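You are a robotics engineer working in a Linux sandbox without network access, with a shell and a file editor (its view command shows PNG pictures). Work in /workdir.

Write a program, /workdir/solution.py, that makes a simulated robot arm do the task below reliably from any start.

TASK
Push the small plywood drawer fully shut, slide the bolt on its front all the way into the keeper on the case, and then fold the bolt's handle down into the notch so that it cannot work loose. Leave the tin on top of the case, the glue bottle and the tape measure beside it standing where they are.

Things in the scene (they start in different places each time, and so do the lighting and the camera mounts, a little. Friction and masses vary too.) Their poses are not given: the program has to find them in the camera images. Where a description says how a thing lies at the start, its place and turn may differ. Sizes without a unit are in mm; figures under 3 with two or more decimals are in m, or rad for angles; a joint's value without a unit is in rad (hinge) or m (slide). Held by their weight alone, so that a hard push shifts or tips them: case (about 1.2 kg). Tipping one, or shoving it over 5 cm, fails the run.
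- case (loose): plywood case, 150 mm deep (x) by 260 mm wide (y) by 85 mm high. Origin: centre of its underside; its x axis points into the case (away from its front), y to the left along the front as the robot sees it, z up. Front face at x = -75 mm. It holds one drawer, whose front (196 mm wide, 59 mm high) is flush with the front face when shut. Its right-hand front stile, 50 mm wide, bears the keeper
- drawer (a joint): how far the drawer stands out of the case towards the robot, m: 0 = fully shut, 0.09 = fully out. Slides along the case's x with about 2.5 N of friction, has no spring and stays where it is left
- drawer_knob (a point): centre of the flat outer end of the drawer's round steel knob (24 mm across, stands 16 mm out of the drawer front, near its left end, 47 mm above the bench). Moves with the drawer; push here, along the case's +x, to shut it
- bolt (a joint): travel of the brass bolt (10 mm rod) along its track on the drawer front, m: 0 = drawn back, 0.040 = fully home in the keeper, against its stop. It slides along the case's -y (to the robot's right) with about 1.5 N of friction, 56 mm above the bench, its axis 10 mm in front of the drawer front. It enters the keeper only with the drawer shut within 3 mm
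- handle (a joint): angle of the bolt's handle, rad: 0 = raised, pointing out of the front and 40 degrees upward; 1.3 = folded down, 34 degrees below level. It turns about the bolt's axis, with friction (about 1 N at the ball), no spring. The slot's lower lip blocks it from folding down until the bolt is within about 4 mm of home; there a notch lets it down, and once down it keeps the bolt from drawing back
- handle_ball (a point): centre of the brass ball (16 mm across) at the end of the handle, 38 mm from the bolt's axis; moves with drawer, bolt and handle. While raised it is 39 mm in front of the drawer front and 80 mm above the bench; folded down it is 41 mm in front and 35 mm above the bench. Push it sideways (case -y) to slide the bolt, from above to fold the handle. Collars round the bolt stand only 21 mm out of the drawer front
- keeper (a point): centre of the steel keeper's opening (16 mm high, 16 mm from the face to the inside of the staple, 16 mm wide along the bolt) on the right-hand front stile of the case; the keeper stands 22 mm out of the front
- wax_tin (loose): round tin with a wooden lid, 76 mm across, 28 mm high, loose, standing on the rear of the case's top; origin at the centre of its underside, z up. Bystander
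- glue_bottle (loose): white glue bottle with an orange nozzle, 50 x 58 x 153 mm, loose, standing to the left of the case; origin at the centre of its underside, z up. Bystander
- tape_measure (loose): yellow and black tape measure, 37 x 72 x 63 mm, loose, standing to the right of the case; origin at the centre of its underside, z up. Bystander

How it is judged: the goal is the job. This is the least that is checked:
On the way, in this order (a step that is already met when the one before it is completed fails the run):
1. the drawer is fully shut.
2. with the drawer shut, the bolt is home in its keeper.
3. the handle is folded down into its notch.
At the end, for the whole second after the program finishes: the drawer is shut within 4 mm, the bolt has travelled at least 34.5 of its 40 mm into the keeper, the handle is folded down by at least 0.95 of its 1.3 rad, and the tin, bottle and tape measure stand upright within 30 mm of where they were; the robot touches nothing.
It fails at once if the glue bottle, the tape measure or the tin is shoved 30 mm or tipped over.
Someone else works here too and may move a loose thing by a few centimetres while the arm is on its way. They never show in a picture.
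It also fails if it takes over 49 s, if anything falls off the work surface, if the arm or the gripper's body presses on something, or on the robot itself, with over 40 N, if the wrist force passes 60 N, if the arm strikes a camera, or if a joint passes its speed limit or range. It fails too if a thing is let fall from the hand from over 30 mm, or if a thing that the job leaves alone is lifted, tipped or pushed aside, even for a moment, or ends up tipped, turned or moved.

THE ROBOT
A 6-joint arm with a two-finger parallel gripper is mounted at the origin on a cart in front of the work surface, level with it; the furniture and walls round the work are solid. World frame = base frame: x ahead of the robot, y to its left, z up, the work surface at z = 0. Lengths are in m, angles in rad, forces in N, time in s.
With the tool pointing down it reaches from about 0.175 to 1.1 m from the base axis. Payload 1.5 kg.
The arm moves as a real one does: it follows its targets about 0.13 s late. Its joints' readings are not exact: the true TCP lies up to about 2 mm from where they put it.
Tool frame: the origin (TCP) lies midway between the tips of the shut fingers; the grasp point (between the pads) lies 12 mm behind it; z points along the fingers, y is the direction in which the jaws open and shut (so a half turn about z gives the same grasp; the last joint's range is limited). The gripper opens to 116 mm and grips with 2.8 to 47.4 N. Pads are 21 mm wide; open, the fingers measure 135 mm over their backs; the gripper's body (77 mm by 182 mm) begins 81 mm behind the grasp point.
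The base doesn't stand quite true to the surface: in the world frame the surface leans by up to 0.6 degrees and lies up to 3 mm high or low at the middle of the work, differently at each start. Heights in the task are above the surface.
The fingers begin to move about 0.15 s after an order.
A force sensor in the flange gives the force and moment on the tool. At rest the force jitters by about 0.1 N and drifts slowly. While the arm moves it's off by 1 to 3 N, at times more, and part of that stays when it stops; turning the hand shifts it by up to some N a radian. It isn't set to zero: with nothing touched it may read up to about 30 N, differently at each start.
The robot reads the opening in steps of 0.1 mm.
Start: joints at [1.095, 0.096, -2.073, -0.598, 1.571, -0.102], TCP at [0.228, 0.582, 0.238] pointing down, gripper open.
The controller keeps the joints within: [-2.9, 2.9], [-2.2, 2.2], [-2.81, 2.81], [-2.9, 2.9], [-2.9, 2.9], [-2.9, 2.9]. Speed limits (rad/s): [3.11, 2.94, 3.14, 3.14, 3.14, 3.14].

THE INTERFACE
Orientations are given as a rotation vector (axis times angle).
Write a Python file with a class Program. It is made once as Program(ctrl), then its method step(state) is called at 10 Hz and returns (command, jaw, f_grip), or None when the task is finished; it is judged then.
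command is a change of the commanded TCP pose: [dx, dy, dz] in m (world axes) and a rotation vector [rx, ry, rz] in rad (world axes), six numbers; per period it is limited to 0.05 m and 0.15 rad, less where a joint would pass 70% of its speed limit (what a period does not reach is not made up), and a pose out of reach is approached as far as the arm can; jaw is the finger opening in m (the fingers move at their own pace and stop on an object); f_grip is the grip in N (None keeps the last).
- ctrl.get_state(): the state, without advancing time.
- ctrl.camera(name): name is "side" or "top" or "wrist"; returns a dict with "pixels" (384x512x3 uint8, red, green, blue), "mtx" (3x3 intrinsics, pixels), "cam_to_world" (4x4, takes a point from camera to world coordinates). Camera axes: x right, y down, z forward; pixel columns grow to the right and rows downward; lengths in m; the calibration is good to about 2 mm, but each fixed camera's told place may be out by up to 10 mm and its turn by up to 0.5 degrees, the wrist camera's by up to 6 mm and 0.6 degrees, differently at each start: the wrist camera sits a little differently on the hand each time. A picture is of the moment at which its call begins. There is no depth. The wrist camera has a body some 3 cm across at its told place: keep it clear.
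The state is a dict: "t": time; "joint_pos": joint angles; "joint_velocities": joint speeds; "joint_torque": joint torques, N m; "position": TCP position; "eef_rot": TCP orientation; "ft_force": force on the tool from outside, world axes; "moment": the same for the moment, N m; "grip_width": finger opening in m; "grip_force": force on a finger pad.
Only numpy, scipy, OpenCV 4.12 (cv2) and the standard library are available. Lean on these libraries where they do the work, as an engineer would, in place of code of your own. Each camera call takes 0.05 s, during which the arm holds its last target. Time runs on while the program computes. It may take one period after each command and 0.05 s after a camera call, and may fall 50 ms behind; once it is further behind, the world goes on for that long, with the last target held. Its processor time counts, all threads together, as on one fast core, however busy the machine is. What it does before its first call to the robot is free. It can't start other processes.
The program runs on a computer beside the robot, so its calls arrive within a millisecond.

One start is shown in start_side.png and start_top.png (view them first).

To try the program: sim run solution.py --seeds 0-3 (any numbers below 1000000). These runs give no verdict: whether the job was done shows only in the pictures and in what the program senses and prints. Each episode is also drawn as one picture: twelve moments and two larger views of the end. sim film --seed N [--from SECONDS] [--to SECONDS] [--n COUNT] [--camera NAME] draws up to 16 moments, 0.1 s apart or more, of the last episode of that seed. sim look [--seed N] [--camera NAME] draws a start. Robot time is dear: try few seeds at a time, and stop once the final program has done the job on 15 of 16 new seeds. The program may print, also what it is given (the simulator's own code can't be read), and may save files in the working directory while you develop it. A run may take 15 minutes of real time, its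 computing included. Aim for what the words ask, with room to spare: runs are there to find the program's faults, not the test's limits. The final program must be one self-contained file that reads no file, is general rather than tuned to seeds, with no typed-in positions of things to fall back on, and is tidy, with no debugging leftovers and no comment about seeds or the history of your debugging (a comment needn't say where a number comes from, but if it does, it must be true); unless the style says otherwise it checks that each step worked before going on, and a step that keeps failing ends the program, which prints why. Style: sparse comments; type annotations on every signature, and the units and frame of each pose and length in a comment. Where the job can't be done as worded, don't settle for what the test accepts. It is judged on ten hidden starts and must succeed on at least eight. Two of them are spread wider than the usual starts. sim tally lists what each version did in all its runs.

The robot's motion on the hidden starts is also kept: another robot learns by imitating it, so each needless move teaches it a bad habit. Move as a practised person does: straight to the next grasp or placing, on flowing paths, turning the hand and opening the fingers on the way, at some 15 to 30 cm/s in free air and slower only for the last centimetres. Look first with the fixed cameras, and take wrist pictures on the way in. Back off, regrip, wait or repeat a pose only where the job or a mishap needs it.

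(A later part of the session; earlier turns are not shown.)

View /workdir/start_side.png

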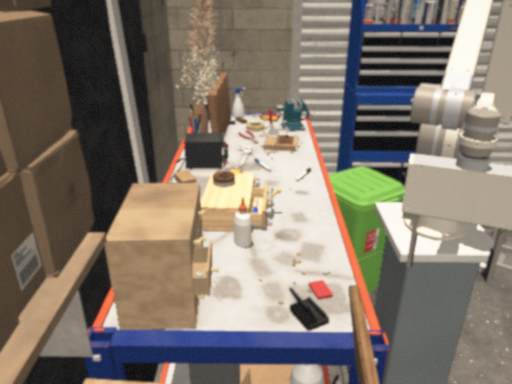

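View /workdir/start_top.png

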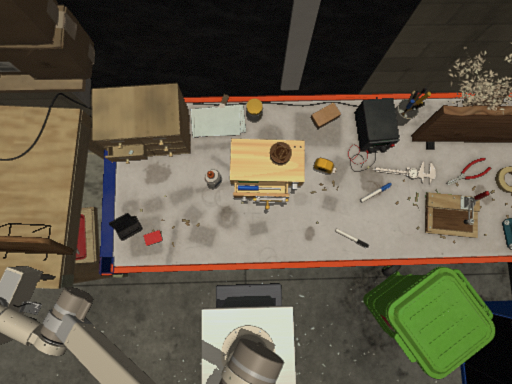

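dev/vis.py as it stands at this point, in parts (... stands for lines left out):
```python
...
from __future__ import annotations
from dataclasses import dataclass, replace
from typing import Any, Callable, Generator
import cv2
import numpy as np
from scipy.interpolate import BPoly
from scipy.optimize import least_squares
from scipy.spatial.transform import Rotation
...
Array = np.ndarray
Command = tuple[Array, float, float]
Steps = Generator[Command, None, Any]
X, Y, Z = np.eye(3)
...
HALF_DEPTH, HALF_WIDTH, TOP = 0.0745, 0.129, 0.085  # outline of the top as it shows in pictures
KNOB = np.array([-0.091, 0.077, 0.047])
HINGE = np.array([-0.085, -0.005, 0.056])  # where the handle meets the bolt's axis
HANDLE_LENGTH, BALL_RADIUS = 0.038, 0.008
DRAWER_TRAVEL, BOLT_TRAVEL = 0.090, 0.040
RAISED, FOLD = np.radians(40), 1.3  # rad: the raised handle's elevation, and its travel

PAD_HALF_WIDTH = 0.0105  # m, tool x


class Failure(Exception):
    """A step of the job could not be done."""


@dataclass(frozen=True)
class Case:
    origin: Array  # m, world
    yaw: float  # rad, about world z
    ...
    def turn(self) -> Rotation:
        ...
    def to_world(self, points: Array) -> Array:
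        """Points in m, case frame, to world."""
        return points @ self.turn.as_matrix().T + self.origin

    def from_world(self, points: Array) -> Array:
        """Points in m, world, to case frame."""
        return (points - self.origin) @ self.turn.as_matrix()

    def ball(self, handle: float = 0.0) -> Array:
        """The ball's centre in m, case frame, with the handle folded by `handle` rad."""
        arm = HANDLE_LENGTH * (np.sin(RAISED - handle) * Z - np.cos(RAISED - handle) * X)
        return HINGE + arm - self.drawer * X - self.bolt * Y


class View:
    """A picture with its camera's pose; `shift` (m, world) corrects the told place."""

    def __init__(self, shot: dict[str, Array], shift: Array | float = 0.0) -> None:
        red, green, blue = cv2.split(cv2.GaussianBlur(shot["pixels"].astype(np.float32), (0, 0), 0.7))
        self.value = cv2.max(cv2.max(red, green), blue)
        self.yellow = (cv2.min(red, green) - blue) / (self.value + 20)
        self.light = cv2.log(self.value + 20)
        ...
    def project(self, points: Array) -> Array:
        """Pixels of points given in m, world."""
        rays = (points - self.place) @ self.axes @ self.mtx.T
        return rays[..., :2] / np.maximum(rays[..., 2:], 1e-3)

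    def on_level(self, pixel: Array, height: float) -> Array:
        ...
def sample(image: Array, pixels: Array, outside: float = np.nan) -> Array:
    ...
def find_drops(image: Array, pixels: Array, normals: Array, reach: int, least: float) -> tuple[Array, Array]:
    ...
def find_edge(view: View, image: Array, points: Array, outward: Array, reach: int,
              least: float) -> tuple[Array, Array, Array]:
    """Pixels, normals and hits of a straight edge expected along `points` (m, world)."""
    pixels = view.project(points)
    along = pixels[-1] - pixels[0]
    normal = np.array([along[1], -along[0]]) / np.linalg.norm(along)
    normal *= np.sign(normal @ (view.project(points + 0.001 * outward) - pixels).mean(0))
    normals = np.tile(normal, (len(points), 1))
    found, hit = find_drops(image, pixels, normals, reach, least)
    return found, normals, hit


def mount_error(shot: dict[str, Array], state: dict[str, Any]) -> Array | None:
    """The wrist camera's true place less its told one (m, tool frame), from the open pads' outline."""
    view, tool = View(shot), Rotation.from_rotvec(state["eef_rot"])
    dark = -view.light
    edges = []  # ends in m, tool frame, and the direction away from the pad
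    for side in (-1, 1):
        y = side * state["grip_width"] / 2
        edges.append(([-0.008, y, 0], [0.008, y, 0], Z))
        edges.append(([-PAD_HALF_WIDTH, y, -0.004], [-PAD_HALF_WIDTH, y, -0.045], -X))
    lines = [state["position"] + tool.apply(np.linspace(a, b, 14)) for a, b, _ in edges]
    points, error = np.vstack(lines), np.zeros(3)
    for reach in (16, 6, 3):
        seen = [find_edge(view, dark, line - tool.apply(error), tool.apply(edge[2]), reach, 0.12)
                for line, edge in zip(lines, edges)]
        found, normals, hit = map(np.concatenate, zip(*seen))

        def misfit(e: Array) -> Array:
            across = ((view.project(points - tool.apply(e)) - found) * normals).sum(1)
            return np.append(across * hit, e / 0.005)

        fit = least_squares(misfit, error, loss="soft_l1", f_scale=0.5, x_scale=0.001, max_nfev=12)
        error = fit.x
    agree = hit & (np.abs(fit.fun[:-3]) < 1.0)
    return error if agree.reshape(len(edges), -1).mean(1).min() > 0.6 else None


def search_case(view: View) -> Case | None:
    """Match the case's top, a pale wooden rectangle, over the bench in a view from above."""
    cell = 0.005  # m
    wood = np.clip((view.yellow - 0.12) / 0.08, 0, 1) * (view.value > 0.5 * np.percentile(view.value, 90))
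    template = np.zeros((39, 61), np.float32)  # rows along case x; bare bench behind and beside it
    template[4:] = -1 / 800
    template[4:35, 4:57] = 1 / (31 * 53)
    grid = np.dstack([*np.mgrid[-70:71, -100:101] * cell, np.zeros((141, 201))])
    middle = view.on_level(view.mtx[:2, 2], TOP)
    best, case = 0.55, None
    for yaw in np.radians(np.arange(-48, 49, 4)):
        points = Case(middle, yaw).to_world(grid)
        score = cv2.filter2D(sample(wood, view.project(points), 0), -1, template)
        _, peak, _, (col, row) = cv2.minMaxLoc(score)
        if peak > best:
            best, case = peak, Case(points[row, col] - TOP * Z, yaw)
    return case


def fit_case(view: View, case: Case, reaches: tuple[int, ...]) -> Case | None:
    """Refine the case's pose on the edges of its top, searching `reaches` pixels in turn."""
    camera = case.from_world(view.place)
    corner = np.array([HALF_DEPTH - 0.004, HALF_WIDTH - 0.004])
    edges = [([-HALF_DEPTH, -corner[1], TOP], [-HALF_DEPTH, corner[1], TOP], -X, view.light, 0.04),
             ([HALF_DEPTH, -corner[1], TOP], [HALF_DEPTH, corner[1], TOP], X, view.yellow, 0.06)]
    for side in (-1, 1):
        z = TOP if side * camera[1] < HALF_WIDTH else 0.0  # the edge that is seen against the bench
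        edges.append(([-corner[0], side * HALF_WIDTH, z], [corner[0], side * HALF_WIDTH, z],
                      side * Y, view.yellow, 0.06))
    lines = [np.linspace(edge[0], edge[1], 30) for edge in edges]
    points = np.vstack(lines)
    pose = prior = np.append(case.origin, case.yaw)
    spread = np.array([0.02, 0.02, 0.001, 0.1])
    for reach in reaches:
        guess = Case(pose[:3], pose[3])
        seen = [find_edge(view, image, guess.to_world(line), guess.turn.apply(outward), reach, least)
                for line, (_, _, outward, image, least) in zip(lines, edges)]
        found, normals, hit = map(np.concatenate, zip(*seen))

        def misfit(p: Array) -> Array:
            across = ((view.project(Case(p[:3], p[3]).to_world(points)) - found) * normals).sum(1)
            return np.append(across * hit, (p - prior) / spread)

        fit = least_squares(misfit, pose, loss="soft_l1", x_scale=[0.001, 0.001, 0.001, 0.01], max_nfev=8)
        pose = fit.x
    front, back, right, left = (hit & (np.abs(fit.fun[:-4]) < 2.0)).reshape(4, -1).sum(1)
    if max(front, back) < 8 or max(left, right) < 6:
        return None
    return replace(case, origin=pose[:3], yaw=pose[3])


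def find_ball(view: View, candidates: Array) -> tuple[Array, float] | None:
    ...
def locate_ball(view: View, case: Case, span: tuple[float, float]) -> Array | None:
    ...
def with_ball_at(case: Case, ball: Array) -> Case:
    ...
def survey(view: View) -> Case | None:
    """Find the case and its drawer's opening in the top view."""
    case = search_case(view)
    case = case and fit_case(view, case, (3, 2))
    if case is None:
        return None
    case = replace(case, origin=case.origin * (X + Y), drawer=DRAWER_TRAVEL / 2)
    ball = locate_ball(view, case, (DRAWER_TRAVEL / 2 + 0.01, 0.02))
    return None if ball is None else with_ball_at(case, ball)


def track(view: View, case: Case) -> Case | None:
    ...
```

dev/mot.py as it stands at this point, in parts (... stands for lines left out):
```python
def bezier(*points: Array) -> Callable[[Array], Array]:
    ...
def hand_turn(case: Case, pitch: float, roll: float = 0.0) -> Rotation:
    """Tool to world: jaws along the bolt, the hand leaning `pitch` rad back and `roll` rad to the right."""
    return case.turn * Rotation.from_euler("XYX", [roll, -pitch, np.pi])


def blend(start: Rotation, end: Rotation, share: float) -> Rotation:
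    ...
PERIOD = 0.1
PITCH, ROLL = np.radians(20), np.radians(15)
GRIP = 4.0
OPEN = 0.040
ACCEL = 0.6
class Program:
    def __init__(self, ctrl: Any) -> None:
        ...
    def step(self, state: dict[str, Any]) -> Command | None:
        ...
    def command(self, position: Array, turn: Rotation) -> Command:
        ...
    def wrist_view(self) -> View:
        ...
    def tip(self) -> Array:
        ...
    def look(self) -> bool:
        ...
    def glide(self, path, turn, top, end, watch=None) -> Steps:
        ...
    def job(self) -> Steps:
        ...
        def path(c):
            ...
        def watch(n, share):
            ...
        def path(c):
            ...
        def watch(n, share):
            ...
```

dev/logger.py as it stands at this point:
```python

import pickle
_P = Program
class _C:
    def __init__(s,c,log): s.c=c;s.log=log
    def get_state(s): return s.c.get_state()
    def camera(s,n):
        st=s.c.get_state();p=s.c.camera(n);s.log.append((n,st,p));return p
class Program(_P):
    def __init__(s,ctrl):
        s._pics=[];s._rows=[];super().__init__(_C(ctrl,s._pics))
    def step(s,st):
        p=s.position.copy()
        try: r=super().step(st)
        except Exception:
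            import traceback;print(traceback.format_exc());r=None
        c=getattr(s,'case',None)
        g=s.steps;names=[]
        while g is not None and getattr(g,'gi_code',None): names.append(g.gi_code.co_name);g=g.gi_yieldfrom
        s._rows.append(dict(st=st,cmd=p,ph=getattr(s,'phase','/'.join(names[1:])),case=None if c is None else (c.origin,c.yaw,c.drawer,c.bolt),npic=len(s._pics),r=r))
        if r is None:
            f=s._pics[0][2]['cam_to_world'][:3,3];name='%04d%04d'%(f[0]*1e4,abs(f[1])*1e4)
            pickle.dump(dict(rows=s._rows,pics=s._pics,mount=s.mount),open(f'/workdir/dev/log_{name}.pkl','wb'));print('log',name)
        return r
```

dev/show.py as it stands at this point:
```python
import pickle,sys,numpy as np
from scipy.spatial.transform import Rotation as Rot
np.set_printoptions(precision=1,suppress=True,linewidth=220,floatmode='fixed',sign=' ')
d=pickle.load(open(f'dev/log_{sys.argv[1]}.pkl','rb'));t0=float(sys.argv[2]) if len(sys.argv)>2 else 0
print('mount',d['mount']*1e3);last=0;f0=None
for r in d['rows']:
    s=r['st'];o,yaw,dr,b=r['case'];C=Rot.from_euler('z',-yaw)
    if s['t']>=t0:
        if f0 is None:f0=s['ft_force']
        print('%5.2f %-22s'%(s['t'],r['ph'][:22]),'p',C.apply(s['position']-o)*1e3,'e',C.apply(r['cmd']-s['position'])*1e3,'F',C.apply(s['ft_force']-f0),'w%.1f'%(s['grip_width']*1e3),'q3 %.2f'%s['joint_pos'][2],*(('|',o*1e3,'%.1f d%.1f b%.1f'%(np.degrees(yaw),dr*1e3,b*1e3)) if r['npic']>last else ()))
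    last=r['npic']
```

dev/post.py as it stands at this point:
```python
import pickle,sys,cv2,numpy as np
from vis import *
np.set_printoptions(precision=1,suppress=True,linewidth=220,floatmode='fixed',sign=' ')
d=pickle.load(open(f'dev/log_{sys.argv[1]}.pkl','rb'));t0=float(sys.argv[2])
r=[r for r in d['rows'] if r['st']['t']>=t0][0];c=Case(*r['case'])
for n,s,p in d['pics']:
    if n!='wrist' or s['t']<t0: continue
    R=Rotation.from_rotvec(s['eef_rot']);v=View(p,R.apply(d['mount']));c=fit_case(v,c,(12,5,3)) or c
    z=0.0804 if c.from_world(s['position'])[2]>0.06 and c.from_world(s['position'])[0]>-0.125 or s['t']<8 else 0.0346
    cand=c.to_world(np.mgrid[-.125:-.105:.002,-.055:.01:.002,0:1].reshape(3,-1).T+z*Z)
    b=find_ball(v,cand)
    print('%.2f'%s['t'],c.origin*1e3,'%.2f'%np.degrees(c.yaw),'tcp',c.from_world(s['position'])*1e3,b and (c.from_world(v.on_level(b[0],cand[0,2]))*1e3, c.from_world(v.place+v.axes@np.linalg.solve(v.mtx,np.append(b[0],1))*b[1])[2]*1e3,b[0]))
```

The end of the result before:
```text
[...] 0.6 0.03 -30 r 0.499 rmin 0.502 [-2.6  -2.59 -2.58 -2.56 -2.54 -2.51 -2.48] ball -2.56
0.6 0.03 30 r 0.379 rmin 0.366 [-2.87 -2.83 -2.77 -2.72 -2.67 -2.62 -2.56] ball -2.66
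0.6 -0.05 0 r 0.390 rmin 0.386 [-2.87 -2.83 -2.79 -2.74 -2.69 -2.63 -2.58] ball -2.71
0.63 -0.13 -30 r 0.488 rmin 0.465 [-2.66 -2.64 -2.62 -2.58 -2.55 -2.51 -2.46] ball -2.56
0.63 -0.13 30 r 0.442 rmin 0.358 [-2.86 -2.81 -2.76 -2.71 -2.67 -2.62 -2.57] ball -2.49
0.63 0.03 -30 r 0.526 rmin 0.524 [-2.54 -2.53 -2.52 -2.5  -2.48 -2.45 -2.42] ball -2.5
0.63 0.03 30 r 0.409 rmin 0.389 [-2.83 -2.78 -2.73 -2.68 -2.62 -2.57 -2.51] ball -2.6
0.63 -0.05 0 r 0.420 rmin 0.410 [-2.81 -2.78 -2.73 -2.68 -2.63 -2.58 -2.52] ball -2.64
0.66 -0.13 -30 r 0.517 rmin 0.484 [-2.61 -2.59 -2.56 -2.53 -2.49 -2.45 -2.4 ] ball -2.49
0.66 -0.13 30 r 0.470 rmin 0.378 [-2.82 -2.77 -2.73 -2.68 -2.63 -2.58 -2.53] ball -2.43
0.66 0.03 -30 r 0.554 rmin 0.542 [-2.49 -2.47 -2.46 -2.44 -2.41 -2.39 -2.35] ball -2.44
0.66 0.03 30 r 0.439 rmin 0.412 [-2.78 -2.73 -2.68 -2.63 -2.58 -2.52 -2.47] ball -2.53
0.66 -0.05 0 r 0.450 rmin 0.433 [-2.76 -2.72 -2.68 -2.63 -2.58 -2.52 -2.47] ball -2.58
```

```bash
cd /workdir; cat > solution.py <<'E'
"""Shut the drawer by its knob, then slide the bolt home by its ball and fold the handle down.

The case slides under little more force than its drawer needs, so the end stops are found by
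sight, not by touch. Lengths are in m, angles in rad, forces in N. Frames: world (robot base),
tool (TCP) and case (centre of its underside; x into the case, y to the left, z up).
"""
from __future__ import annotations

import itertools
from dataclasses import dataclass, replace
from typing import Any, Callable, Generator

import cv2
import numpy as np
from scipy.interpolate import BPoly, CubicSpline
from scipy.optimize import brentq, least_squares
from scipy.spatial.transform import Rotation

cv2.setNumThreads(1)

Array = np.ndarray
Curve = Callable[[Array], Array]  # shares 0..1 to points in m, world
Command = tuple[Array, float, float]
Steps = Generator[Command, None, None]
X, Y, Z = np.eye(3)

# The case and its fittings: m, case frame, with the drawer shut and the bolt drawn back.
HALF_DEPTH, HALF_WIDTH, TOP = 0.0745, 0.129, 0.085  # the top's outline as it shows in pictures
KNOB = np.array([-0.091, 0.077, 0.047])
HINGE = np.array([-0.085, 0.0025, 0.056])  # where the handle meets the bolt's axis
HANDLE_LENGTH, BALL_RADIUS = 0.038, 0.008
DRAWER_TRAVEL, BOLT_TRAVEL = 0.090, 0.040
RAISED, FOLD = np.radians(40), 1.3  # rad: the raised handle's elevation, and its travel

# What counts as done: m of drawer, m of bolt, rad of handle.
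SHUT, HOME, DOWN = 0.001, 0.0385, 1.1

# The hand: m, tool frame.
PAD_HALF_WIDTH = 0.0105
FINGERTIP = PAD_HALF_WIDTH * X  # the leading edge, which pushes the knob
PINCH = -0.010 * Z  # where the ball is held
OPEN, LOOSE = 0.034, 0.020  # m of jaw: to come down round the ball, and to steer it unheld
GRIP = 2.8  # N: so light that the ball slips before the case does
PITCH = np.radians(20)  # the hand leans back, so that its camera sees the drawer's front
ROLL = np.radians(15)  # at the knob it also leans right, which keeps its body off the bottle

# The arm: m.
SHOULDER_HEIGHT, SHOULDER_OFFSET, WRIST_LINK, TOOL_LENGTH = 0.287, 0.0639, 0.1685, 0.2413
LEAST_SPAN = 0.185  # shoulder to wrist, with the elbow just short of its limit

PERIOD = 0.1  # s
SPEED_UP, SLOW_DOWN = 0.6, 0.35  # m/s^2
TRIES = 3


class Failure(Exception):
    """A step of the job could not be done."""


@dataclass(frozen=True)
class Case:
    origin: Array  # m, world
    yaw: float  # rad, about world z
    drawer: float = 0.0  # m, out of the case
    bolt: float = 0.0  # m, towards the keeper
    handle: float = 0.0  # rad, down from raised

    @property
    def turn(self) -> Rotation:
        return Rotation.from_rotvec(self.yaw * Z)

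    def to_world(self, points: Array) -> Array:
        """Points in m, case frame, to world."""
        return points @ self.turn.as_matrix().T + self.origin

    def from_world(self, points: Array) -> Array:
        """Points in m, world, to case frame."""
        return (points - self.origin) @ self.turn.as_matrix()

    def ball(self) -> Array:
        """The ball's centre in m, case frame."""
        elevation = RAISED - self.handle
        arm = HANDLE_LENGTH * (np.sin(elevation) * Z - np.cos(elevation) * X)
        return HINGE + arm - self.drawer * X - self.bolt * Y

    def with_ball_at(self, ball: Array) -> Case:
        """The case with drawer and bolt set so that the ball is at `ball` (m, world)."""
        offset = self.ball() - self.from_world(ball)
        return replace(self, drawer=self.drawer + offset[0], bolt=self.bolt + offset[1])


class View:
    """A picture with its camera's pose; `shift` (m, world) corrects the told place."""

    def __init__(self, shot: dict[str, Array], shift: Array | float = 0.0) -> None:
        red, green, blue = cv2.split(cv2.GaussianBlur(shot["pixels"].astype(np.float32), (0, 0), 0.7))
        self.value = cv2.max(cv2.max(red, green), blue)
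        self.yellow = (cv2.min(red, green) - blue) / (self.value + 20)
        self.light = cv2.log(self.value + 20)
        self.mtx = shot["mtx"]
        self.axes = shot["cam_to_world"][:3, :3]
        self.place = shot["cam_to_world"][:3, 3] + shift  # m, world

    def project(self, points: Array) -> Array:
        """Pixels of points given in m, world."""
        rays = (points - self.place) @ self.axes @ self.mtx.T
        return rays[..., :2] / np.maximum(rays[..., 2:], 1e-3)

    def on_level(self, point: Array, height: float) -> Array:
        """Where the line of sight through `point` (m, world) meets world z = `height` m."""
        ray = point - self.place
        return self.place + ray * (height - self.place[2]) / ray[2]


def sample(image: Array, pixels: Array, outside: float = np.nan) -> Array:
    return cv2.remap(image, pixels.astype(np.float32), None, cv2.INTER_LINEAR, borderValue=outside)


def find_drops(image: Array, pixels: Array, normals: Array, reach: int, least: float,
               share: float = 1.0) -> tuple[Array, Array]:
    """Along each normal, within `reach` pixels, the first drop of `image` that is at least `share`
    as steep as the steepest: its pixel, and whether it is steeper than `least`."""
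    steps = np.arange(-reach - 2, reach + 3)
    profile = sample(image, pixels[:, None] + steps[:, None] * normals[:, None])
    fall = np.nan_to_num(profile[:, :-2] - profile[:, 2:])
    inner = fall[:, 1:-1]
    peaks = inner * ((inner >= fall[:, :-2]) & (inner >= fall[:, 2:]) & (inner > least))
    best = (peaks >= share * peaks.max(1, keepdims=True)).argmax(1) + 1
    before, peak, after = (fall[np.arange(len(best)), best + k] for k in (-1, 0, 1))
    offset = steps[best + 1] + np.clip(0.5 * (after - before) / (2 * peak - before - after + 1e-9), -1, 1)
    return pixels + offset[:, None] * normals, peaks.any(1) & np.isfinite(profile[:, reach + 2])


def find_edge(view: View, image: Array, points: Array, outward: Array, reach: int, least: float,
              share: float = 1.0) -> tuple[Array, Array, Array]:
    """Pixels, normals and hits of a straight edge expected along `points` (m, world)."""
    pixels = view.project(points)
    along = pixels[-1] - pixels[0]
    normal = np.array([along[1], -along[0]]) / np.linalg.norm(along)
    normal *= np.sign(normal @ (view.project(points + 0.001 * outward) - pixels).mean(0))
    normals = np.tile(normal, (len(points), 1))
    found, hit = find_drops(image, pixels, normals, reach, least, share)
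    return found, normals, hit


def mount_error(view: View, state: dict[str, Any]) -> Array | None:
    """The wrist camera's true place less its told one (m, tool frame), from the open pads' outline."""
    tool = Rotation.from_rotvec(state["eef_rot"])
    edges = []  # ends in m, tool frame, and the direction away from the pad
    for y in (-state["grip_width"] / 2, state["grip_width"] / 2):
        edges.append(([-0.008, y, 0], [0.008, y, 0], Z))
        edges.append(([-PAD_HALF_WIDTH, y, -0.004], [-PAD_HALF_WIDTH, y, -0.045], -X))
    lines = [state["position"] + tool.apply(np.linspace(a, b, 14)) for a, b, _ in edges]
    points, error, dark = np.vstack(lines), np.zeros(3), -view.light
    for reach in (16, 6, 3):
        seen = [find_edge(view, dark, line - tool.apply(error), tool.apply(edge[2]), reach, 0.12)
                for line, edge in zip(lines, edges)]
        found, normals, hit = map(np.concatenate, zip(*seen))

        def misfit(e: Array) -> Array:
            across = ((view.project(points - tool.apply(e)) - found) * normals).sum(1)
            return np.append(across * hit, e / 0.005)

        fit = least_squares(misfit, error, loss="soft_l1", f_scale=0.5, x_scale=0.001, max_nfev=12)
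        error = fit.x
    agree = hit & (np.abs(fit.fun[:-3]) < 1.0)
    return error if agree.reshape(len(edges), -1).mean(1).min() > 0.6 else None


def search_case(view: View) -> Case | None:
    """Match the case's top, a pale wooden rectangle, over the bench in a view from above."""
    cell = 0.005  # m
    wood = np.clip((view.yellow - 0.12) / 0.08, 0, 1) * (view.value > 0.5 * np.percentile(view.value, 90))
    template = np.zeros((39, 61), np.float32)  # rows along case x; bare bench behind and beside it
    template[4:] = -1 / 800
    template[4:35, 4:57] = 1 / (31 * 53)
    grid = np.dstack([*np.mgrid[-65:66, -85:86] * cell, np.zeros((131, 171))])  # m, about `middle`
    middle = view.on_level(view.place + view.axes[:, 2], TOP)
    best, case = 0.55, None
    for yaw in np.radians(np.arange(-48, 49, 4)):
        points = Case(middle, yaw).to_world(grid)
        score = cv2.filter2D(sample(wood, view.project(points), 0), -1, template)
        _, peak, _, (col, row) = cv2.minMaxLoc(score)
        if peak > best:
            best, case = peak, Case(points[row, col] - TOP * Z, yaw)
    return case


def fit_case(view: View, case: Case, reaches: tuple[int, ...]) -> Case | None:
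    """Refine the case's pose on the edges of its top, searching `reaches` pixels in turn."""
    camera = case.from_world(view.place)
    x, y = HALF_DEPTH - 0.004, HALF_WIDTH - 0.004  # m, case frame: short of the corners
    edges = [([-HALF_DEPTH, -y, TOP], [-HALF_DEPTH, y, TOP], -X, view.light, 0.05, 0.3),
             ([HALF_DEPTH, -y, TOP], [HALF_DEPTH, y, TOP], X, view.yellow, 0.06, 1.0)]
    for side in (-1, 1):
        z = TOP if side * camera[1] < HALF_WIDTH else 0.0  # the edge that is seen against the bench
        edges.append(([-x, side * HALF_WIDTH, z], [x, side * HALF_WIDTH, z], side * Y, view.yellow, 0.06, 1.0))
    lines = [np.linspace(edge[0], edge[1], 30) for edge in edges]
    points = np.vstack(lines)
    pose = prior = np.append(case.origin, case.yaw)
    spread = np.array([0.02, 0.02, 0.001, 0.1])  # m, m, m, rad
    for reach in reaches:
        guess = Case(pose[:3], pose[3])
        seen = [find_edge(view, image, guess.to_world(line), guess.turn.apply(outward), reach, least, share)
                for line, (_, _, outward, image, least, share) in zip(lines, edges)]
        found, normals, hit = map(np.concatenate, zip(*seen))
        hit &= np.repeat(hit.reshape(4, -1).sum(1) >= 5, 30)

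        def misfit(p: Array) -> Array:
            across = ((view.project(Case(p[:3], p[3]).to_world(points)) - found) * normals).sum(1)
            return np.append(across * hit, (p - prior) / spread)

        fit = least_squares(misfit, pose, loss="soft_l1", x_scale=[0.001, 0.001, 0.001, 0.01], max_nfev=8)
        pose = fit.x
    front, back, _, _ = (hit & (np.abs(fit.fun[:-4]) < 1.5)).reshape(4, -1).sum(1)
    return replace(case, origin=pose[:3], yaw=pose[3]) if max(front, back) >= 10 else None


def find_ball(view: View, candidates: Array) -> Array | None:
    """The ball's centre (m, world; depth from its size) if it shows near one of `candidates` (m, world)."""
    angles = np.linspace(0, 2 * np.pi, 24, endpoint=False)
    rim = np.column_stack([np.cos(angles), np.sin(angles)])
    centres = view.project(candidates)
    radii = BALL_RADIUS * view.mtx[0, 0] / np.maximum((candidates - view.place) @ view.axes[:, 2], 0.05)
    inner, outer = (sample(view.yellow, centres[:, None] + (k * radii[:, None, None] + pad) * rim)
                    for k, pad in ((0.65, -0.5), (1.3, 1.0)))
    score = np.nan_to_num(inner.mean(1) - outer.mean(1) - 0.5 * inner.std(1))
    best = score.argmax()
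    if score[best] < 0.1:
        return None
    circle = np.append(centres[best], radii[best])
    if radii[best] > 5:  # large enough for its rim to be fitted
        for reach in (5, 2):
            found, hit = find_drops(view.yellow, circle[:2] + circle[2] * rim, rim, reach, 0.06)
            if hit.sum() < 13:
                return None
            circle = least_squares(lambda c: np.linalg.norm(found[hit] - c[:2], axis=1) - c[2], circle,
                                   loss="cauchy", f_scale=0.5, max_nfev=8).x
        if abs(circle[2] / radii[best] - 1) > 0.2:
            return None
    ray = view.axes @ np.linalg.solve(view.mtx, np.append(circle[:2], 1.0))
    return view.place + ray * BALL_RADIUS * view.mtx[0, 0] / circle[2]


def locate_ball(view: View, case: Case, span_x: float, span_y: float) -> Array | None:
    """The ball's centre (m, world) at its known height, within the spans (m, case frame) of its last place."""
    offsets = np.mgrid[-span_x:span_x:0.0025, -span_y:span_y:0.0025, 0:1].reshape(3, -1).T
    candidates = case.to_world(case.ball() + offsets)
    ball = find_ball(view, candidates)
    return None if ball is None else view.on_level(ball, candidates[0, 2])


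def survey(view: View) -> Case | None:
    """Find the case and its drawer's opening in the top view."""
    case = search_case(view)
    case = case and fit_case(view, case, (3, 2))
    if case is None:
        return None
    case = replace(case, origin=case.origin * (X + Y), drawer=DRAWER_TRAVEL / 2, bolt=0.01)
    ball = locate_ball(view, case, DRAWER_TRAVEL / 2 + 0.01, 0.02)
    return None if ball is None else case.with_ball_at(ball)


def track(view: View, case: Case) -> Case | None:
    """Follow the case in a wrist view; the ball shows how far someone may have moved it."""
    ball = locate_ball(view, case, 0.06, 0.06)
    if ball is None:
        return None
    moved = ball - case.to_world(case.ball())
    case = replace(case, origin=case.origin + moved)
    fitted = fit_case(view, case, (24, 10, 4) if np.linalg.norm(moved) > 0.005 else (8, 3))
    return (fitted or case).with_ball_at(ball)


def inspect(view: View, case: Case) -> Case | None:
    """Measure the drawer and the bolt in a wrist view while the hand is moving them."""
    case = fit_case(view, case, (12, 4))
    ball = case and locate_ball(view, case, 0.03, 0.03)
    return None if ball is None else case.with_ball_at(ball)


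def inspect_handle(view: View, case: Case) -> Case | None:
    """Measure the handle's angle from the ball's height in a close wrist view."""
    arc = np.array([replace(case, handle=angle).ball() for angle in np.linspace(0, FOLD, 14)])
    offsets = np.mgrid[-0.004:0.005:0.002, -0.006:0.007:0.002, 0:1].reshape(3, -1).T  # m, case frame
    ball = find_ball(view, case.to_world((arc[:, None] + offsets).reshape(-1, 3)))
    if ball is None:
        return None
    rise = (case.from_world(ball)[2] - HINGE[2]) / HANDLE_LENGTH
    return replace(case, handle=np.clip(RAISED - np.arcsin(np.clip(rise, -1, 1)), 0, FOLD))


def bezier(*points: Array) -> Curve:
    """The curve with these control points (m, world)."""
    return BPoly(np.array(points)[:, None], [0, 1])


def ease(share: float, start: float, end: float) -> float:
    """Rises smoothly from 0 to 1 as `share` goes from `start` to `end`."""
    u = np.clip((share - start) / (end - start), 0, 1)
    return u * u * (3 - 2 * u)


def blend(start: Rotation, end: Rotation, share: float) -> Rotation:
    return Rotation.from_rotvec(share * (end * start.inv()).as_rotvec()) * start


def hand_turn(case: Case, pitch: float = PITCH, roll: float = 0.0) -> Rotation:
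    """Tool to world: jaws along the bolt, the hand leaning `pitch` rad back and `roll` rad to the right."""
    return case.turn * Rotation.from_euler("XYX", [roll, -pitch, np.pi])


def arm_span(position: Array, turn: Rotation) -> float:
    """Distance in m from shoulder to wrist with the TCP at `position` (m, world)."""
    pointing = turn.apply(Z)
    flange = position - TOOL_LENGTH * pointing
    bearing = np.arctan2(flange[1], flange[0]) - np.arcsin(SHOULDER_OFFSET / np.hypot(*flange[:2]))
    elbow_axis = np.array([-np.sin(bearing), np.cos(bearing), 0.0])
    link = np.cross(pointing, elbow_axis)
    wrist = flange - WRIST_LINK * link / np.linalg.norm(link)
    return np.linalg.norm(wrist - SHOULDER_OFFSET * elbow_axis - SHOULDER_HEIGHT * Z)


def within_reach(point: Array, turn: Rotation, spot: Array) -> Rotation:
    """`turn`, stood as far upright as the elbow needs with `spot` (m, tool frame) at `point` (m, world)."""
    def raised(angle: float) -> Rotation:
        return turn * Rotation.from_rotvec(-angle * Y)

    def room(angle: float) -> float:
        return arm_span(point - raised(angle).apply(spot), raised(angle)) - LEAST_SPAN

    most = np.radians(40)
    if room(0.0) >= 0:
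        return turn
    if room(most) < 0:
        raise Failure("the case stands too near the robot's base")
    return raised(brentq(room, 0.0, most, xtol=1e-4))


class Program:
    def __init__(self, ctrl: Any) -> None:
        self.ctrl = ctrl
        self.state = ctrl.get_state()
        self.position = self.state["position"].copy()  # commanded TCP: m, world
        self.turn = Rotation.from_rotvec(self.state["eef_rot"])  # commanded, tool to world
        self.speed = 0.0  # commanded: m/s along the path
        self.jaw = self.state["grip_width"]  # commanded: m
        self.mount: Array | None = None  # the wrist camera's error: m, tool frame
        self.case: Case | None = None
        self.misses = 0  # wrist pictures in a row that did not show the case
        self.steps = self.job()

    def step(self, state: dict[str, Any]) -> Command | None:
        self.state = state
        return next(self.steps, None)

    def job(self) -> Steps:
        try:
            self.find_case()
            yield from self.reach_knob()
            yield from self.shut_drawer()
            yield from self.reach_ball()
            yield from self.slide_bolt()
            yield from self.fold_handle()
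        except Failure as failure:
            print(f"Stopped: {failure}.")
        if self.case is not None:
            yield from self.withdraw()

    # Sensing

    def find_case(self) -> None:
        for _ in range(TRIES):
            self.case = survey(View(self.ctrl.camera("top")))
            if self.case is not None:
                return
        raise Failure("the top camera does not show the case and its ball")

    def look(self, measure: Callable[[View, Case], Case | None]) -> bool:
        """Update the case from a wrist picture; says whether that worked."""
        shift = Rotation.from_rotvec(self.state["eef_rot"]).apply(self.mount)
        case = measure(View(self.ctrl.camera("wrist"), shift), self.case)
        self.case = case or self.case
        self.misses = 0 if case else self.misses + 1
        return case is not None

    def confirm(self, measure: Callable[[View, Case], Case | None], what: str) -> Steps:
        for _ in range(TRIES):
            if self.look(measure):
                return
            yield from self.hold(1)
        raise Failure(f"the wrist camera does not show the {what}")

    def commanded(self, spot: Array) -> Array:
        """Where `spot` (m, tool frame) has been sent: m, world."""
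        return self.position + self.turn.apply(spot)

    def measured(self, spot: Array) -> Array:
        """Where `spot` (m, tool frame) is: m, case frame."""
        return self.case.from_world(self.state["position"] + Rotation.from_rotvec(self.state["eef_rot"]).apply(spot))

    # Moving

    def hold(self, periods: int) -> Steps:
        self.speed = 0.0
        for _ in range(periods):
            yield np.zeros(6), self.jaw, GRIP

    def glide(self, spot: Array, path: Callable[[Case], Curve], turn: Callable[[Case, float], Rotation],
              top: float, end: float = 0.0, watch: Callable[[int, float], None] | None = None) -> Steps:
        """Lead `spot` (m, tool frame) along a path that follows the case, at up to `top` m/s and leaving
        it at `end` m/s. `watch` is given the count of periods and the length left in m."""
        shares = np.linspace(0, 1, 80)
        share, aim = 0.0, self.case
        for count in itertools.count():
            gap = np.linalg.norm(self.case.to_world(self.case.ball()) - aim.to_world(self.case.ball()))
            catch_up = min(1.0, 0.008 / (gap + 1e-9))  # a case that has jumped is followed smoothly
            aim = replace(self.case, origin=aim.origin + catch_up * (self.case.origin - aim.origin),
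                          yaw=aim.yaw + catch_up * (self.case.yaw - aim.yaw))
            curve = path(aim)
            lengths = np.append(0, np.linalg.norm(np.diff(curve(shares), axis=0), axis=1).cumsum())
            done = np.interp(share, shares, lengths)
            left = lengths[-1] - done
            clear = left - 2 * gap * (1 - catch_up) - (0.06 if self.misses > 1 else 0.0)
            slack = SLOW_DOWN * PERIOD / 2
            brake = np.sqrt(end ** 2 + slack ** 2 + 2 * SLOW_DOWN * clear) - slack if clear > 0 else 0.0
            self.speed = min(top, self.speed + SPEED_UP * PERIOD, brake)
            done += self.speed * PERIOD
            last = done > lengths[-1] - max(0.0005, end * PERIOD)
            share = 1.0 if last and not end else np.interp(done, lengths, shares)
            new_turn = within_reach(curve(share), turn(aim, done / lengths[-1]), spot)
            position = curve(share) - new_turn.apply(spot)
            change = np.append(position - self.position, (new_turn * self.turn.inv()).as_rotvec())
            self.position, self.turn = position, new_turn
            yield change, self.jaw, GRIP
            if last:
                return
            if watch:
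                watch(count, lengths[-1] - done)

    # The job

    def reach_knob(self) -> Steps:
        start, start_turn = self.commanded(FINGERTIP), self.turn
        run_in = np.array([[-0.03, 0.02, 0.15], [-0.055, 0, 0.01], [-0.015, 0, 0.005]])  # m, case axes, from the knob
        looked_again = False

        def path(case: Case) -> Curve:
            return bezier(start, *case.to_world(KNOB - case.drawer * X + run_in))

        def turn(case: Case, share: float) -> Rotation:
            leaning = hand_turn(case, PITCH * ease(share, 0.1, 0.75), ROLL * ease(share, 0.6, 1.0))
            return blend(start_turn, leaning, ease(share, 0.0, 0.7))

        def watch(count: int, left: float) -> None:
            nonlocal looked_again
            if self.mount is None:
                self.mount = mount_error(View(self.ctrl.camera("wrist")), self.state)
                if self.mount is None and count > 10:
                    raise Failure("the wrist camera does not show the fingers")
                return
            self.jaw = 0.0
            if left < 0.32 and not looked_again or self.misses == 3 and count % 2:
                looked_again = True
                self.case = survey(View(self.ctrl.camera("top"))) or self.case
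            elif left < 0.19 and count % 2 == 0 and not self.look(track) and self.misses > 8:
                raise Failure("the wrist camera does not show the case")

        yield from self.glide(FINGERTIP, path, turn, top=0.30, end=0.08, watch=watch)

    def shut_drawer(self) -> Steps:
        """The fingertip wipes down the knob as it pushes, which presses the case onto the bench."""
        placed = self.case.origin
        goal = KNOB + [0.001, 0, -0.005]  # m, case frame

        def path(case: Case) -> Curve:
            end = case.to_world(goal)
            return bezier(start, start + (end - start) * [0.8, 0.8, 0.4], end)

        def watch(count: int, left: float) -> None:
            if count % 2 == 0 and left > 0.010:
                touch = KNOB[0] - self.measured(FINGERTIP)[0]
                self.case = replace(self.case, drawer=min(touch, self.case.drawer))
                self.look(track if touch > self.case.drawer else inspect)
                self.misses = 0

        for _ in range(TRIES):
            start = self.commanded(FINGERTIP)
            yield from self.glide(FINGERTIP, path, lambda case, _: hand_turn(case, roll=ROLL), top=0.08, watch=watch)
            yield from self.hold(2)
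            self.case = replace(self.case, drawer=0.0)
            yield from self.confirm(inspect, "drawer")
            if self.case.drawer < SHUT:
                return
            goal = self.case.from_world(self.commanded(FINGERTIP)) + [self.case.drawer + 0.001, 0, -0.001]
        raise Failure(f"the drawer stays {self.case.drawer * 1000:.1f} mm out")

    def reach_ball(self) -> Steps:
        start, start_turn = self.commanded(PINCH), self.turn
        over = np.array([[-0.035, 0.02, 0.06], [-0.02, -0.005, 0.045], [0, -0.001, 0]])  # m, case axes, from the ball

        def path(case: Case) -> Curve:
            return bezier(start, start + case.turn.apply([-0.04, 0, 0.015]), *case.to_world(case.ball() + over))

        def watch(count: int, left: float) -> None:
            if count == 1:
                self.jaw = OPEN
            if 0.008 < left < 0.09 and count % 2 == 0 and not self.look(track) and self.misses > 5:
                raise Failure("the wrist camera does not show the ball")

        yield from self.glide(PINCH, path, lambda case, share: blend(start_turn, hand_turn(case), ease(share, 0.05, 0.8)),
                              top=0.2, watch=watch)

    def slide_bolt(self) -> Steps:
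        """The left pad pushes the ball, and the jaws close on it as it gets home."""
        self.jaw = LOOSE
        yield from self.hold(1)
        goal = replace(self.case, drawer=0.0, bolt=BOLT_TRAVEL + 0.0008).ball()  # m, case frame

        def watch(count: int, left: float) -> None:
            if left < 0.004:
                self.jaw = 0.0

        for _ in range(TRIES):
            start = self.commanded(PINCH)
            yield from self.glide(PINCH, lambda case: bezier(start, case.to_world(goal)),
                                  lambda case, _: hand_turn(case), top=0.06, watch=watch)
            self.jaw = 0.0
            yield from self.hold(2)
            self.case = replace(self.case, bolt=BOLT_TRAVEL)
            yield from self.confirm(inspect, "bolt")
            if self.case.bolt > HOME:
                return
            goal = self.case.from_world(self.commanded(PINCH)) + [max(self.case.drawer, 0), self.case.bolt - BOLT_TRAVEL - 0.001, 0]
        raise Failure(f"the bolt stops at {self.case.bolt * 1000:.1f} mm")

    def fold_handle(self) -> Steps:
        shares = np.linspace(0, 1, 9)

        def path(case: Case) -> Curve:
            arc = np.array([replace(case, handle=angle).ball() for angle in case.handle + shares * (FOLD + 0.04 - case.handle)])
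            return CubicSpline(shares, start + case.turn.apply(arc - arc[0]))

        for _ in range(TRIES):
            start = self.commanded(PINCH)
            yield from self.glide(PINCH, path, lambda case, _: hand_turn(case), top=0.06)
            yield from self.hold(1)
            yield from self.confirm(inspect_handle, "handle")
            if self.case.handle > DOWN:
                return
        raise Failure(f"the handle stops at {self.case.handle:.2f} rad")

    def withdraw(self) -> Steps:
        self.jaw, self.misses = max(self.jaw, OPEN), 0
        yield from self.hold(2)
        start, turn = self.position, self.turn
        away = self.case.turn.apply([-0.035, 0, 0.06])  # m, world
        yield from self.glide(np.zeros(3), lambda _: bezier(start, start + away), lambda *_: turn, top=0.2)
E
cat >> dev/logger.py <<'E'
E
sed -i "s/(c.origin,c.yaw,c.drawer,c.bolt)/(c.origin,c.yaw,c.drawer,c.bolt,c.handle)/; s/        if r is None:/        if r is None:\n            s.ctrl.camera('wrist')/" dev/logger.py
sed -i "s/o,yaw,dr,b=r/o,yaw,dr,b,h=r/; s/d%.1f b%.1f'%(np.degrees(yaw),dr\*1e3,b\*1e3)/d%.1f b%.1f h%.2f'%(np.degrees(yaw),dr*1e3,b*1e3,h)/" dev/show.py
sed -i 's/^from vis import \*/import sys;sys.path.insert(0,"\/workdir");from solution import */' dev/post.py dev/orth.py
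python3 - <<'E'
from solution import *
c=Case(np.array([.55,-.05,0]),0.);R=hand_turn(c)
print(R.apply(Z),within_reach(np.array([.36,0,.1]),R,FINGERTIP).apply(Z))
E
```

```text
[ 3.42020143e-01 -1.22464680e-16 -9.39692621e-01] [-5.80237876e-03 -1.14834184e-16 -9.99983166e-01]
```

```bash
cd /workdir; python3 - <<'E'
s=open('solution.py').read()
s=s.replace("""            yield from self.slide_bolt()
            yield from self.fold_handle()
        except""","""            yield from self.latch()
        except""")
a=s.index("    def fold_handle");b=s.index("    def withdraw")
s=s[:a]+'''    def fold_handle(self) -> Steps:
        start, shares = self.commanded(PINCH), np.linspace(0, 1, 9)
        angles = np.linspace(self.case.handle, FOLD + 0.04, len(shares))
        arc = self.case.to_world(np.array([replace(self.case, handle=angle).ball() for angle in angles]))
        curve = CubicSpline(shares, start + arc - arc[0])
        yield from self.glide(PINCH, lambda _: curve, lambda case, _: hand_turn(case), top=0.06)
        yield from self.hold(1)
        yield from self.confirm(inspect_handle, "handle")

    def latch(self) -> Steps:
        for _ in range(TRIES):
            yield from self.slide_bolt()
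            yield from self.fold_handle()
            if self.case.handle > DOWN:
                return
        raise Failure(f"the handle stops at {self.case.handle:.2f} rad")

'''+s[b:]
s=s.replace("        placed = self.case.origin\n","")
open('solution.py','w').write(s)
E
cat solution.py dev/logger.py > dev/try.py; sim run dev/try.py --seeds 1; python3 dev/show.py 36770232 1; sim tally | tail -2
```

```text
seed 1: ran (10.7 s)
  peaks (forces smoothed over 0.04 s; joint_speed as a share of its limit): {'wrist_N': 4.72, 'joint_speed': 0.36}
  printed:
    log 36770232
seed 1 drawn, picture: /workdir/pics/film_12_1.png
1 run
mount [ 1.8  3.3  3.1]
 1.00 reach_knob/glide       p [-372.4  419.4  221.4] e [ 17.3 -30.1  -7.0] F [ 0.0  0.0  0.0] w49.6 q3 -2.31
 1.10 reach_knob/glide       p [-357.7  395.0  217.0] e [ 17.2 -30.0  -7.8] F [-2.4  0.4 -1.8] w36.6 q3 -2.36
 1.20 reach_knob/glide       p [-343.1  370.8  212.1] e [ 17.1 -29.9  -8.6] F [-1.6  0.4 -2.4] w23.4 q3 -2.40
 1.30 reach_knob/glide       p [-328.5  346.7  206.6] e [ 17.2 -29.9  -9.5] F [-2.9  0.2  0.3] w10.3 q3 -2.45
 1.40 reach_knob/glide       p [-313.9  322.6  200.4] e [ 17.3 -30.0 -10.3] F [-2.1  1.1 -2.4] w1.4 q3 -2.49 | [636.6 -19.7   0.0] -5.0 d35.0 b5.0 h0.00
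 1.55 reach_knob/glide       p [-297.5  291.8  190.9] e [ 15.6 -23.3  -8.5] F [-4.5  1.4 -2.7] w0.5 q3 -2.55
 1.65 reach_knob/glide       p [-283.5  274.8  189.3] e [ 16.1 -30.4 -15.5] F [-5.6  3.2 -2.0] w0.5 q3 -2.57
 1.75 reach_knob/glide       p [-269.4  252.0  181.7] e [ 16.4 -31.9 -17.3] F [-5.7  1.7 -3.0] w0.5 q3 -2.61
 1.85 reach_knob/glide       p [-255.4  227.4  171.8] e [ 16.5 -31.6 -17.9] F [-4.6  2.1  0.3] w0.5 q3 -2.64 | [636.6 -19.7   0.0] -5.0 d35.0 b5.0 h0.00
 2.00 reach_knob/glide       p [-239.8  195.7  156.2] e [ 14.5 -23.8 -13.9] F [-5.9  1.7 -4.0] w0.5 q3 -2.68
 2.10 reach_knob/glide       p [-233.4  189.4  149.9] e [ 15.5 -29.9 -20.9] F [-5.5  2.0 -2.2] w0.5 q3 -2.69 | [640.4 -32.2   0.0] -5.4 d36.5 b5.9 h0.00
 2.25 reach_knob/glide       p [-218.0  158.7  131.9] e [ 14.2 -26.7 -17.3] F [-4.4  2.1 -4.4] w0.5 q3 -2.70
 2.35 reach_knob/glide       p [-206.3  139.3  122.7] e [ 14.9 -28.9 -23.4] F [-4.9  1.7 -1.7] w0.5 q3 -2.70 | [640.4 -32.2   0.0] -5.4 d36.5 b5.9 h0.00
 2.50 reach_knob/glide       p [-197.2  109.2   99.4] e [ 15.0 -12.9 -15.0] F [-5.2  1.0 -4.1] w0.5 q3 -2.70
 2.60 reach_knob/glide       p [-189.5   98.4   89.5] e [ 15.2 -12.1 -19.2] F [-6.1  1.2 -3.0] w0.5 q3 -2.69 | [640.4 -32.2   0.0] -5.4 d36.5 b5.9 h0.00
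 2.75 reach_knob/glide       p [-180.4   85.2   71.4] e [ 6.1  1.1 -1.2] F [-4.8 -0.4 -4.0] w0.5 q3 -2.67
 2.85 reach_knob/glide       p [-178.3   84.9   70.2] e [ 4.0  1.4  0.0] F [-5.0  0.6 -3.7] w0.5 q3 -2.67 | [640.4 -32.2   0.0] -5.4 d36.5 b5.9 h0.00
 3.00 reach_knob/glide       p [-170.1   74.2   71.9] e [ 1.2  1.1 -1.7] F [-6.2  0.4 -3.8] w0.5 q3 -2.66 | [636.6 -19.7   0.0] -5.0 d35.0 b5.0 h0.00
 3.15 reach_knob/glide       p [-168.6   75.0   72.8] e [-2.4  7.5 -2.6] F [-5.0  0.2 -3.6] w0.5 q3 -2.66 | [636.6 -19.7   0.0] -5.0 d35.0 b5.0 h0.00
 3.30 reach_knob/glide       p [-170.2   82.2   72.2] e [-2.5  4.0 -2.0] F [-5.7  0.1 -4.1] w0.5 q3 -2.66
 3.40 reach_knob/glide       p [-177.3   98.5   71.9] e [-1.5  0.4 -1.6] F [-5.2  0.3 -3.4] w0.5 q3 -2.66 | [640.9 -34.0  -0.0] -5.4 d36.5 b3.4 h0.00
 3.55 reach_knob/glide       p [-177.8   99.7   71.3] e [  3.6 -10.5  -5.7] F [-5.0  1.6 -3.7] w0.5 q3 -2.66
 3.65 reach_knob/glide       p [-176.2   94.9   67.5] e [ 11.0 -15.2 -11.2] F [-6.1  1.2 -4.5] w0.5 q3 -2.66 | [640.9 -34.0  -0.0] -5.4 d36.5 b3.4 h0.00
 3.80 shut_drawer/glide      p [-166.0   82.1   56.3] e [ 9.8 -4.0 -6.8] F [-4.6  0.2 -4.0] w0.5 q3 -2.64
 3.90 shut_drawer/glide      p [-159.0   79.6   50.9] e [10.4 -1.0 -2.2] F [-6.4  0.5 -4.6] w0.5 q3 -2.62 | [641.2 -34.5  -0.0] -5.3 d36.8 b2.9 h0.00
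 4.05 shut_drawer/glide      p [-146.8   78.9   50.4] e [ 6.3 -0.5 -2.6] F [-5.6  1.2 -3.7] w0.5 q3 -2.59
 4.15 shut_drawer/glide      p [-141.3   78.7   49.8] e [ 8.7 -0.4 -3.1] F [-5.4  0.3 -3.7] w0.5 q3 -2.58 | [641.2 -34.5  -0.0] -5.3 d36.8 b2.9 h0.00
 4.30 shut_drawer/glide      p [-131.6   78.6   48.8] e [ 6.9 -0.4 -3.3] F [-8.5  1.6 -1.1] w0.5 q3 -2.56
 4.40 shut_drawer/glide      p [-127.2   78.1   47.2] e [ 9.2 -0.2 -3.2] F [-9.3  1.0  0.1] w0.5 q3 -2.55 | [642.0 -34.7  -0.0] -5.5 d26.2 b2.8 h0.00
 4.55 shut_drawer/glide      p [-116.9   77.7   45.3] e [ 7.5  0.3 -3.1] F [-7.7  1.6 -0.6] w0.5 q3 -2.53
 4.65 shut_drawer/glide      p [-110.8   77.3   43.5] e [ 8.0  0.7 -3.6] F [-8.2  0.6 -0.5] w0.5 q3 -2.51
 4.75 shut_drawer/hold       p [-103.9   76.8   41.5] e [ 4.0  1.1 -3.0] F [-7.7  1.1 -0.7] w0.5 q3 -2.50
 4.85 shut_drawer/hold       p [-99.6  77.0  39.8] e [-0.3  1.0 -1.3] F [-7.0 -0.0 -1.5] w0.5 q3 -2.49
 4.95 reach_ball/glide       p [-100.0   77.4   39.1] e [-0.7  0.5 -0.6] F [-6.6 -0.8 -3.1] w0.5 q3 -2.48 | [642.7 -34.9  -0.0] -5.6 d-0.8 b2.5 h0.00
 5.10 reach_ball/glide       p [-100.2   77.9   39.0] e [-6.0 -0.5  2.1] F [-5.5  0.7 -4.3] w0.5 q3 -2.48
 5.20 reach_ball/glide       p [-101.9   78.0   40.3] e [-13.4  -3.5   7.9] F [-4.5  0.6 -4.5] w0.5 q3 -2.49
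 5.30 reach_ball/glide       p [-111.2   76.7   45.7] e [-13.7 -10.1  15.5] F [-5.2 -0.1 -4.3] w0.5 q3 -2.51
 5.40 reach_ball/glide       p [-122.2   70.7   56.2] e [ -9.3 -16.0  20.0] F [-5.8 -0.1 -5.2] w3.3 q3 -2.54
 5.50 reach_ball/glide       p [-129.1   59.2   71.0] e [ -5.5 -18.8  19.4] F [-5.6 -0.0 -3.6] w14.7 q3 -2.56 | [642.5 -34.6  -0.0] -5.6 d-1.3 b2.9 h0.00
 5.65 reach_ball/glide       p [-132.2   42.6   92.3] e [ -1.8 -19.1   9.5] F [-4.6  1.4 -3.9] w31.7 q3 -2.58
 5.75 reach_ball/glide       p [-133.4   29.5  102.4] e [  4.6 -24.2   2.9] F [-4.9  3.4 -3.1] w33.7 q3 -2.58 | [643.6 -33.2  -2.6] -5.6 d-0.5 b4.6 h0.00
 5.90 reach_ball/glide       p [-131.6   11.0  104.7] e [ 10.7 -12.8 -12.1] F [-6.1  1.7 -1.1] w34.0 q3 -2.58
 6.00 reach_ball/glide       p [-125.5    3.4   97.2] e [  9.8  -6.7 -14.6] F [-6.4 -0.5 -1.6] w34.0 q3 -2.57 | [643.8 -33.3  -2.5] -5.6 d-0.6 b4.5 h0.00
 6.15 reach_ball/glide       p [-118.7   -1.2   81.6] e [ 6.5 -2.1 -6.1] F [-5.2  1.3 -3.1] w34.0 q3 -2.55
 6.25 reach_ball/glide       p [-115.0   -1.6   76.9] e [ 4.6 -1.4 -5.4] F [-5.5  1.8 -1.9] w34.0 q3 -2.54
 6.35 latch/slide_bolt/hold  p [-112.0   -2.0   72.8] e [ 1.8 -1.0 -1.8] F [-5.6  0.7 -3.4] w34.0 q3 -2.53
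 6.45 latch/slide_bolt/glide p [-110.8   -2.1   71.3] e [ 0.6 -0.8 -0.3] F [-5.2  1.0 -2.9] w34.0 q3 -2.53
 6.55 latch/slide_bolt/glide p [-110.4   -2.7   71.6] e [ 0.2 -6.3 -0.6] F [-5.3  2.2 -2.4] w31.2 q3 -2.53
 6.65 latch/slide_bolt/glide p [-110.1   -6.7   71.7] e [-0.2 -8.3 -0.7] F [-6.5  4.1 -2.6] w22.0 q3 -2.53
 6.75 latch/slide_bolt/glide p [-109.7  -12.9   71.7] e [-0.7 -8.1 -0.7] F [-6.9  3.6 -1.9] w20.3 q3 -2.53
 6.85 latch/slide_bolt/glide p [-109.4  -19.4   71.8] e [-1.1 -7.5 -0.8] F [-7.3  3.9 -2.8] w20.1 q3 -2.53
 6.95 latch/slide_bolt/glide p [-109.2  -25.7   71.8] e [-1.4 -7.3 -0.8] F [-8.0  3.7 -2.2] w20.0 q3 -2.53
 7.05 latch/slide_bolt/glide p [-109.1  -31.7   71.9] e [-1.6 -5.9 -0.8] F [-6.3  2.8 -3.2] w20.0 q3 -2.53
 7.15 latch/slide_bolt/hold  p [-109.0  -36.6   71.9] e [-1.7 -1.7 -0.9] F [-7.3  3.3 -2.5] w20.0 q3 -2.53
 7.25 latch/slide_bolt/hold  p [-109.0  -38.4   71.9] e [-1.7  0.1 -0.9] F [-7.1  2.9 -2.9] w17.2 q3 -2.53
 7.35 latch/fold_handle/glid p [-109.3  -37.8   72.0] e [-1.8  0.2 -0.9] F [-5.8  1.7 -3.7] w15.5 q3 -2.53 | [644.0 -33.6  -2.5] -5.4 d-0.2 b39.9 h0.00
 7.50 latch/fold_handle/glid p [-110.0  -37.7   72.0] e [-4.6  0.1 -5.8] F [-2.8  1.2 -3.6] w15.5 q3 -2.53
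 7.60 latch/fold_handle/glid p [-111.1  -37.5   71.7] e [ -6.1  -0.1 -10.9] F [-2.6  0.9 -2.9] w15.5 q3 -2.53
 7.70 latch/fold_handle/glid p [-114.4  -37.5   66.5] e [ -4.6  -0.1 -11.4] F [-6.4 -0.3  0.5] w15.5 q3 -2.54
 7.80 latch/fold_handle/glid p [-118.0  -37.4   58.5] e [-1.9 -0.2 -9.4] F [-6.3 -0.7  0.4] w15.5 q3 -2.54
 7.90 latch/fold_handle/glid p [-120.0  -37.2   51.3] e [ 0.2 -0.3 -8.1] F [-2.7 -0.6 -1.4] w15.5 q3 -2.54
 8.00 latch/fold_handle/glid p [-122.1  -36.9   44.1] e [ 3.3 -0.7 -6.9] F [-2.7 -0.1 -0.4] w15.5 q3 -2.54
 8.10 latch/fold_handle/glid p [-122.7  -36.8   37.4] e [ 5.8 -0.8 -5.9] F [-4.9  0.1 -0.4] w15.5 q3 -2.54
 8.20 latch/fold_handle/glid p [-120.8  -36.9   31.4] e [ 6.7 -0.7 -5.1] F [-7.5  3.1 -2.5] w15.5 q3 -2.53
 8.30 latch/fold_handle/hold p [-117.7  -37.4   26.3] e [ 5.3 -0.2 -2.4] F [-8.4  2.9 -2.0] w15.5 q3 -2.52
 8.40 withdraw/hold          p [-114.7  -37.9   23.6] e [ 2.3  0.3  0.3] F [-7.5  2.1 -3.0] w15.5 q3 -2.51 | [644.0 -33.6  -2.5] -5.4 d-0.2 b39.9 h1.25
 8.55 withdraw/hold          p [-113.3  -38.2   23.4] e [ 0.9  0.6  0.5] F [-7.6  1.6 -5.0] w15.5 q3 -2.51
 8.65 withdraw/glide         p [-112.7  -38.4   24.1] e [ 0.3  0.8 -0.2] F [-5.9  1.2 -2.9] w18.3 q3 -2.51
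 8.75 withdraw/glide         p [-112.0  -38.6   24.7] e [-3.4  1.0  4.3] F [-5.6  1.1 -3.5] w29.5 q3 -2.51
 8.85 withdraw/glide         p [-110.5  -38.9   29.8] e [-11.0   1.3   9.6] F [-4.3  0.6 -3.2] w33.5 q3 -2.51
 8.95 withdraw/glide         p [-115.1  -38.1   39.0] e [-15.1   0.5  15.3] F [-5.3  1.1 -4.1] w33.9 q3 -2.53
 9.05 withdraw/glide         p [-123.2  -36.7   52.8] e [-14.0  -0.9  13.5] F [-4.2  1.1 -3.5] w34.0 q3 -2.55
 9.15 withdraw/glide         p [-130.4  -35.5   66.6] e [-12.0  -2.1   8.6] F [-5.0  1.2 -2.0] w34.0 q3 -2.57
 9.25 withdraw/glide         p [-135.8  -34.9   77.1] e [-10.0  -2.7   3.9] F [-4.6  1.5 -2.4] w34.0 q3 -2.59
 9.35                        p [-139.7  -34.9   84.0] e [-7.7 -2.7 -0.1] F [-5.4  0.6 -2.5] w34.0 q3 -2.60
version 4, dev/try.py: 1 runs, on seeds 1; peak wrist force 5 N, highest fall 0 mm, largest shift of a thing to be left alone 1 mm
The program as it stands hasn't run.
```

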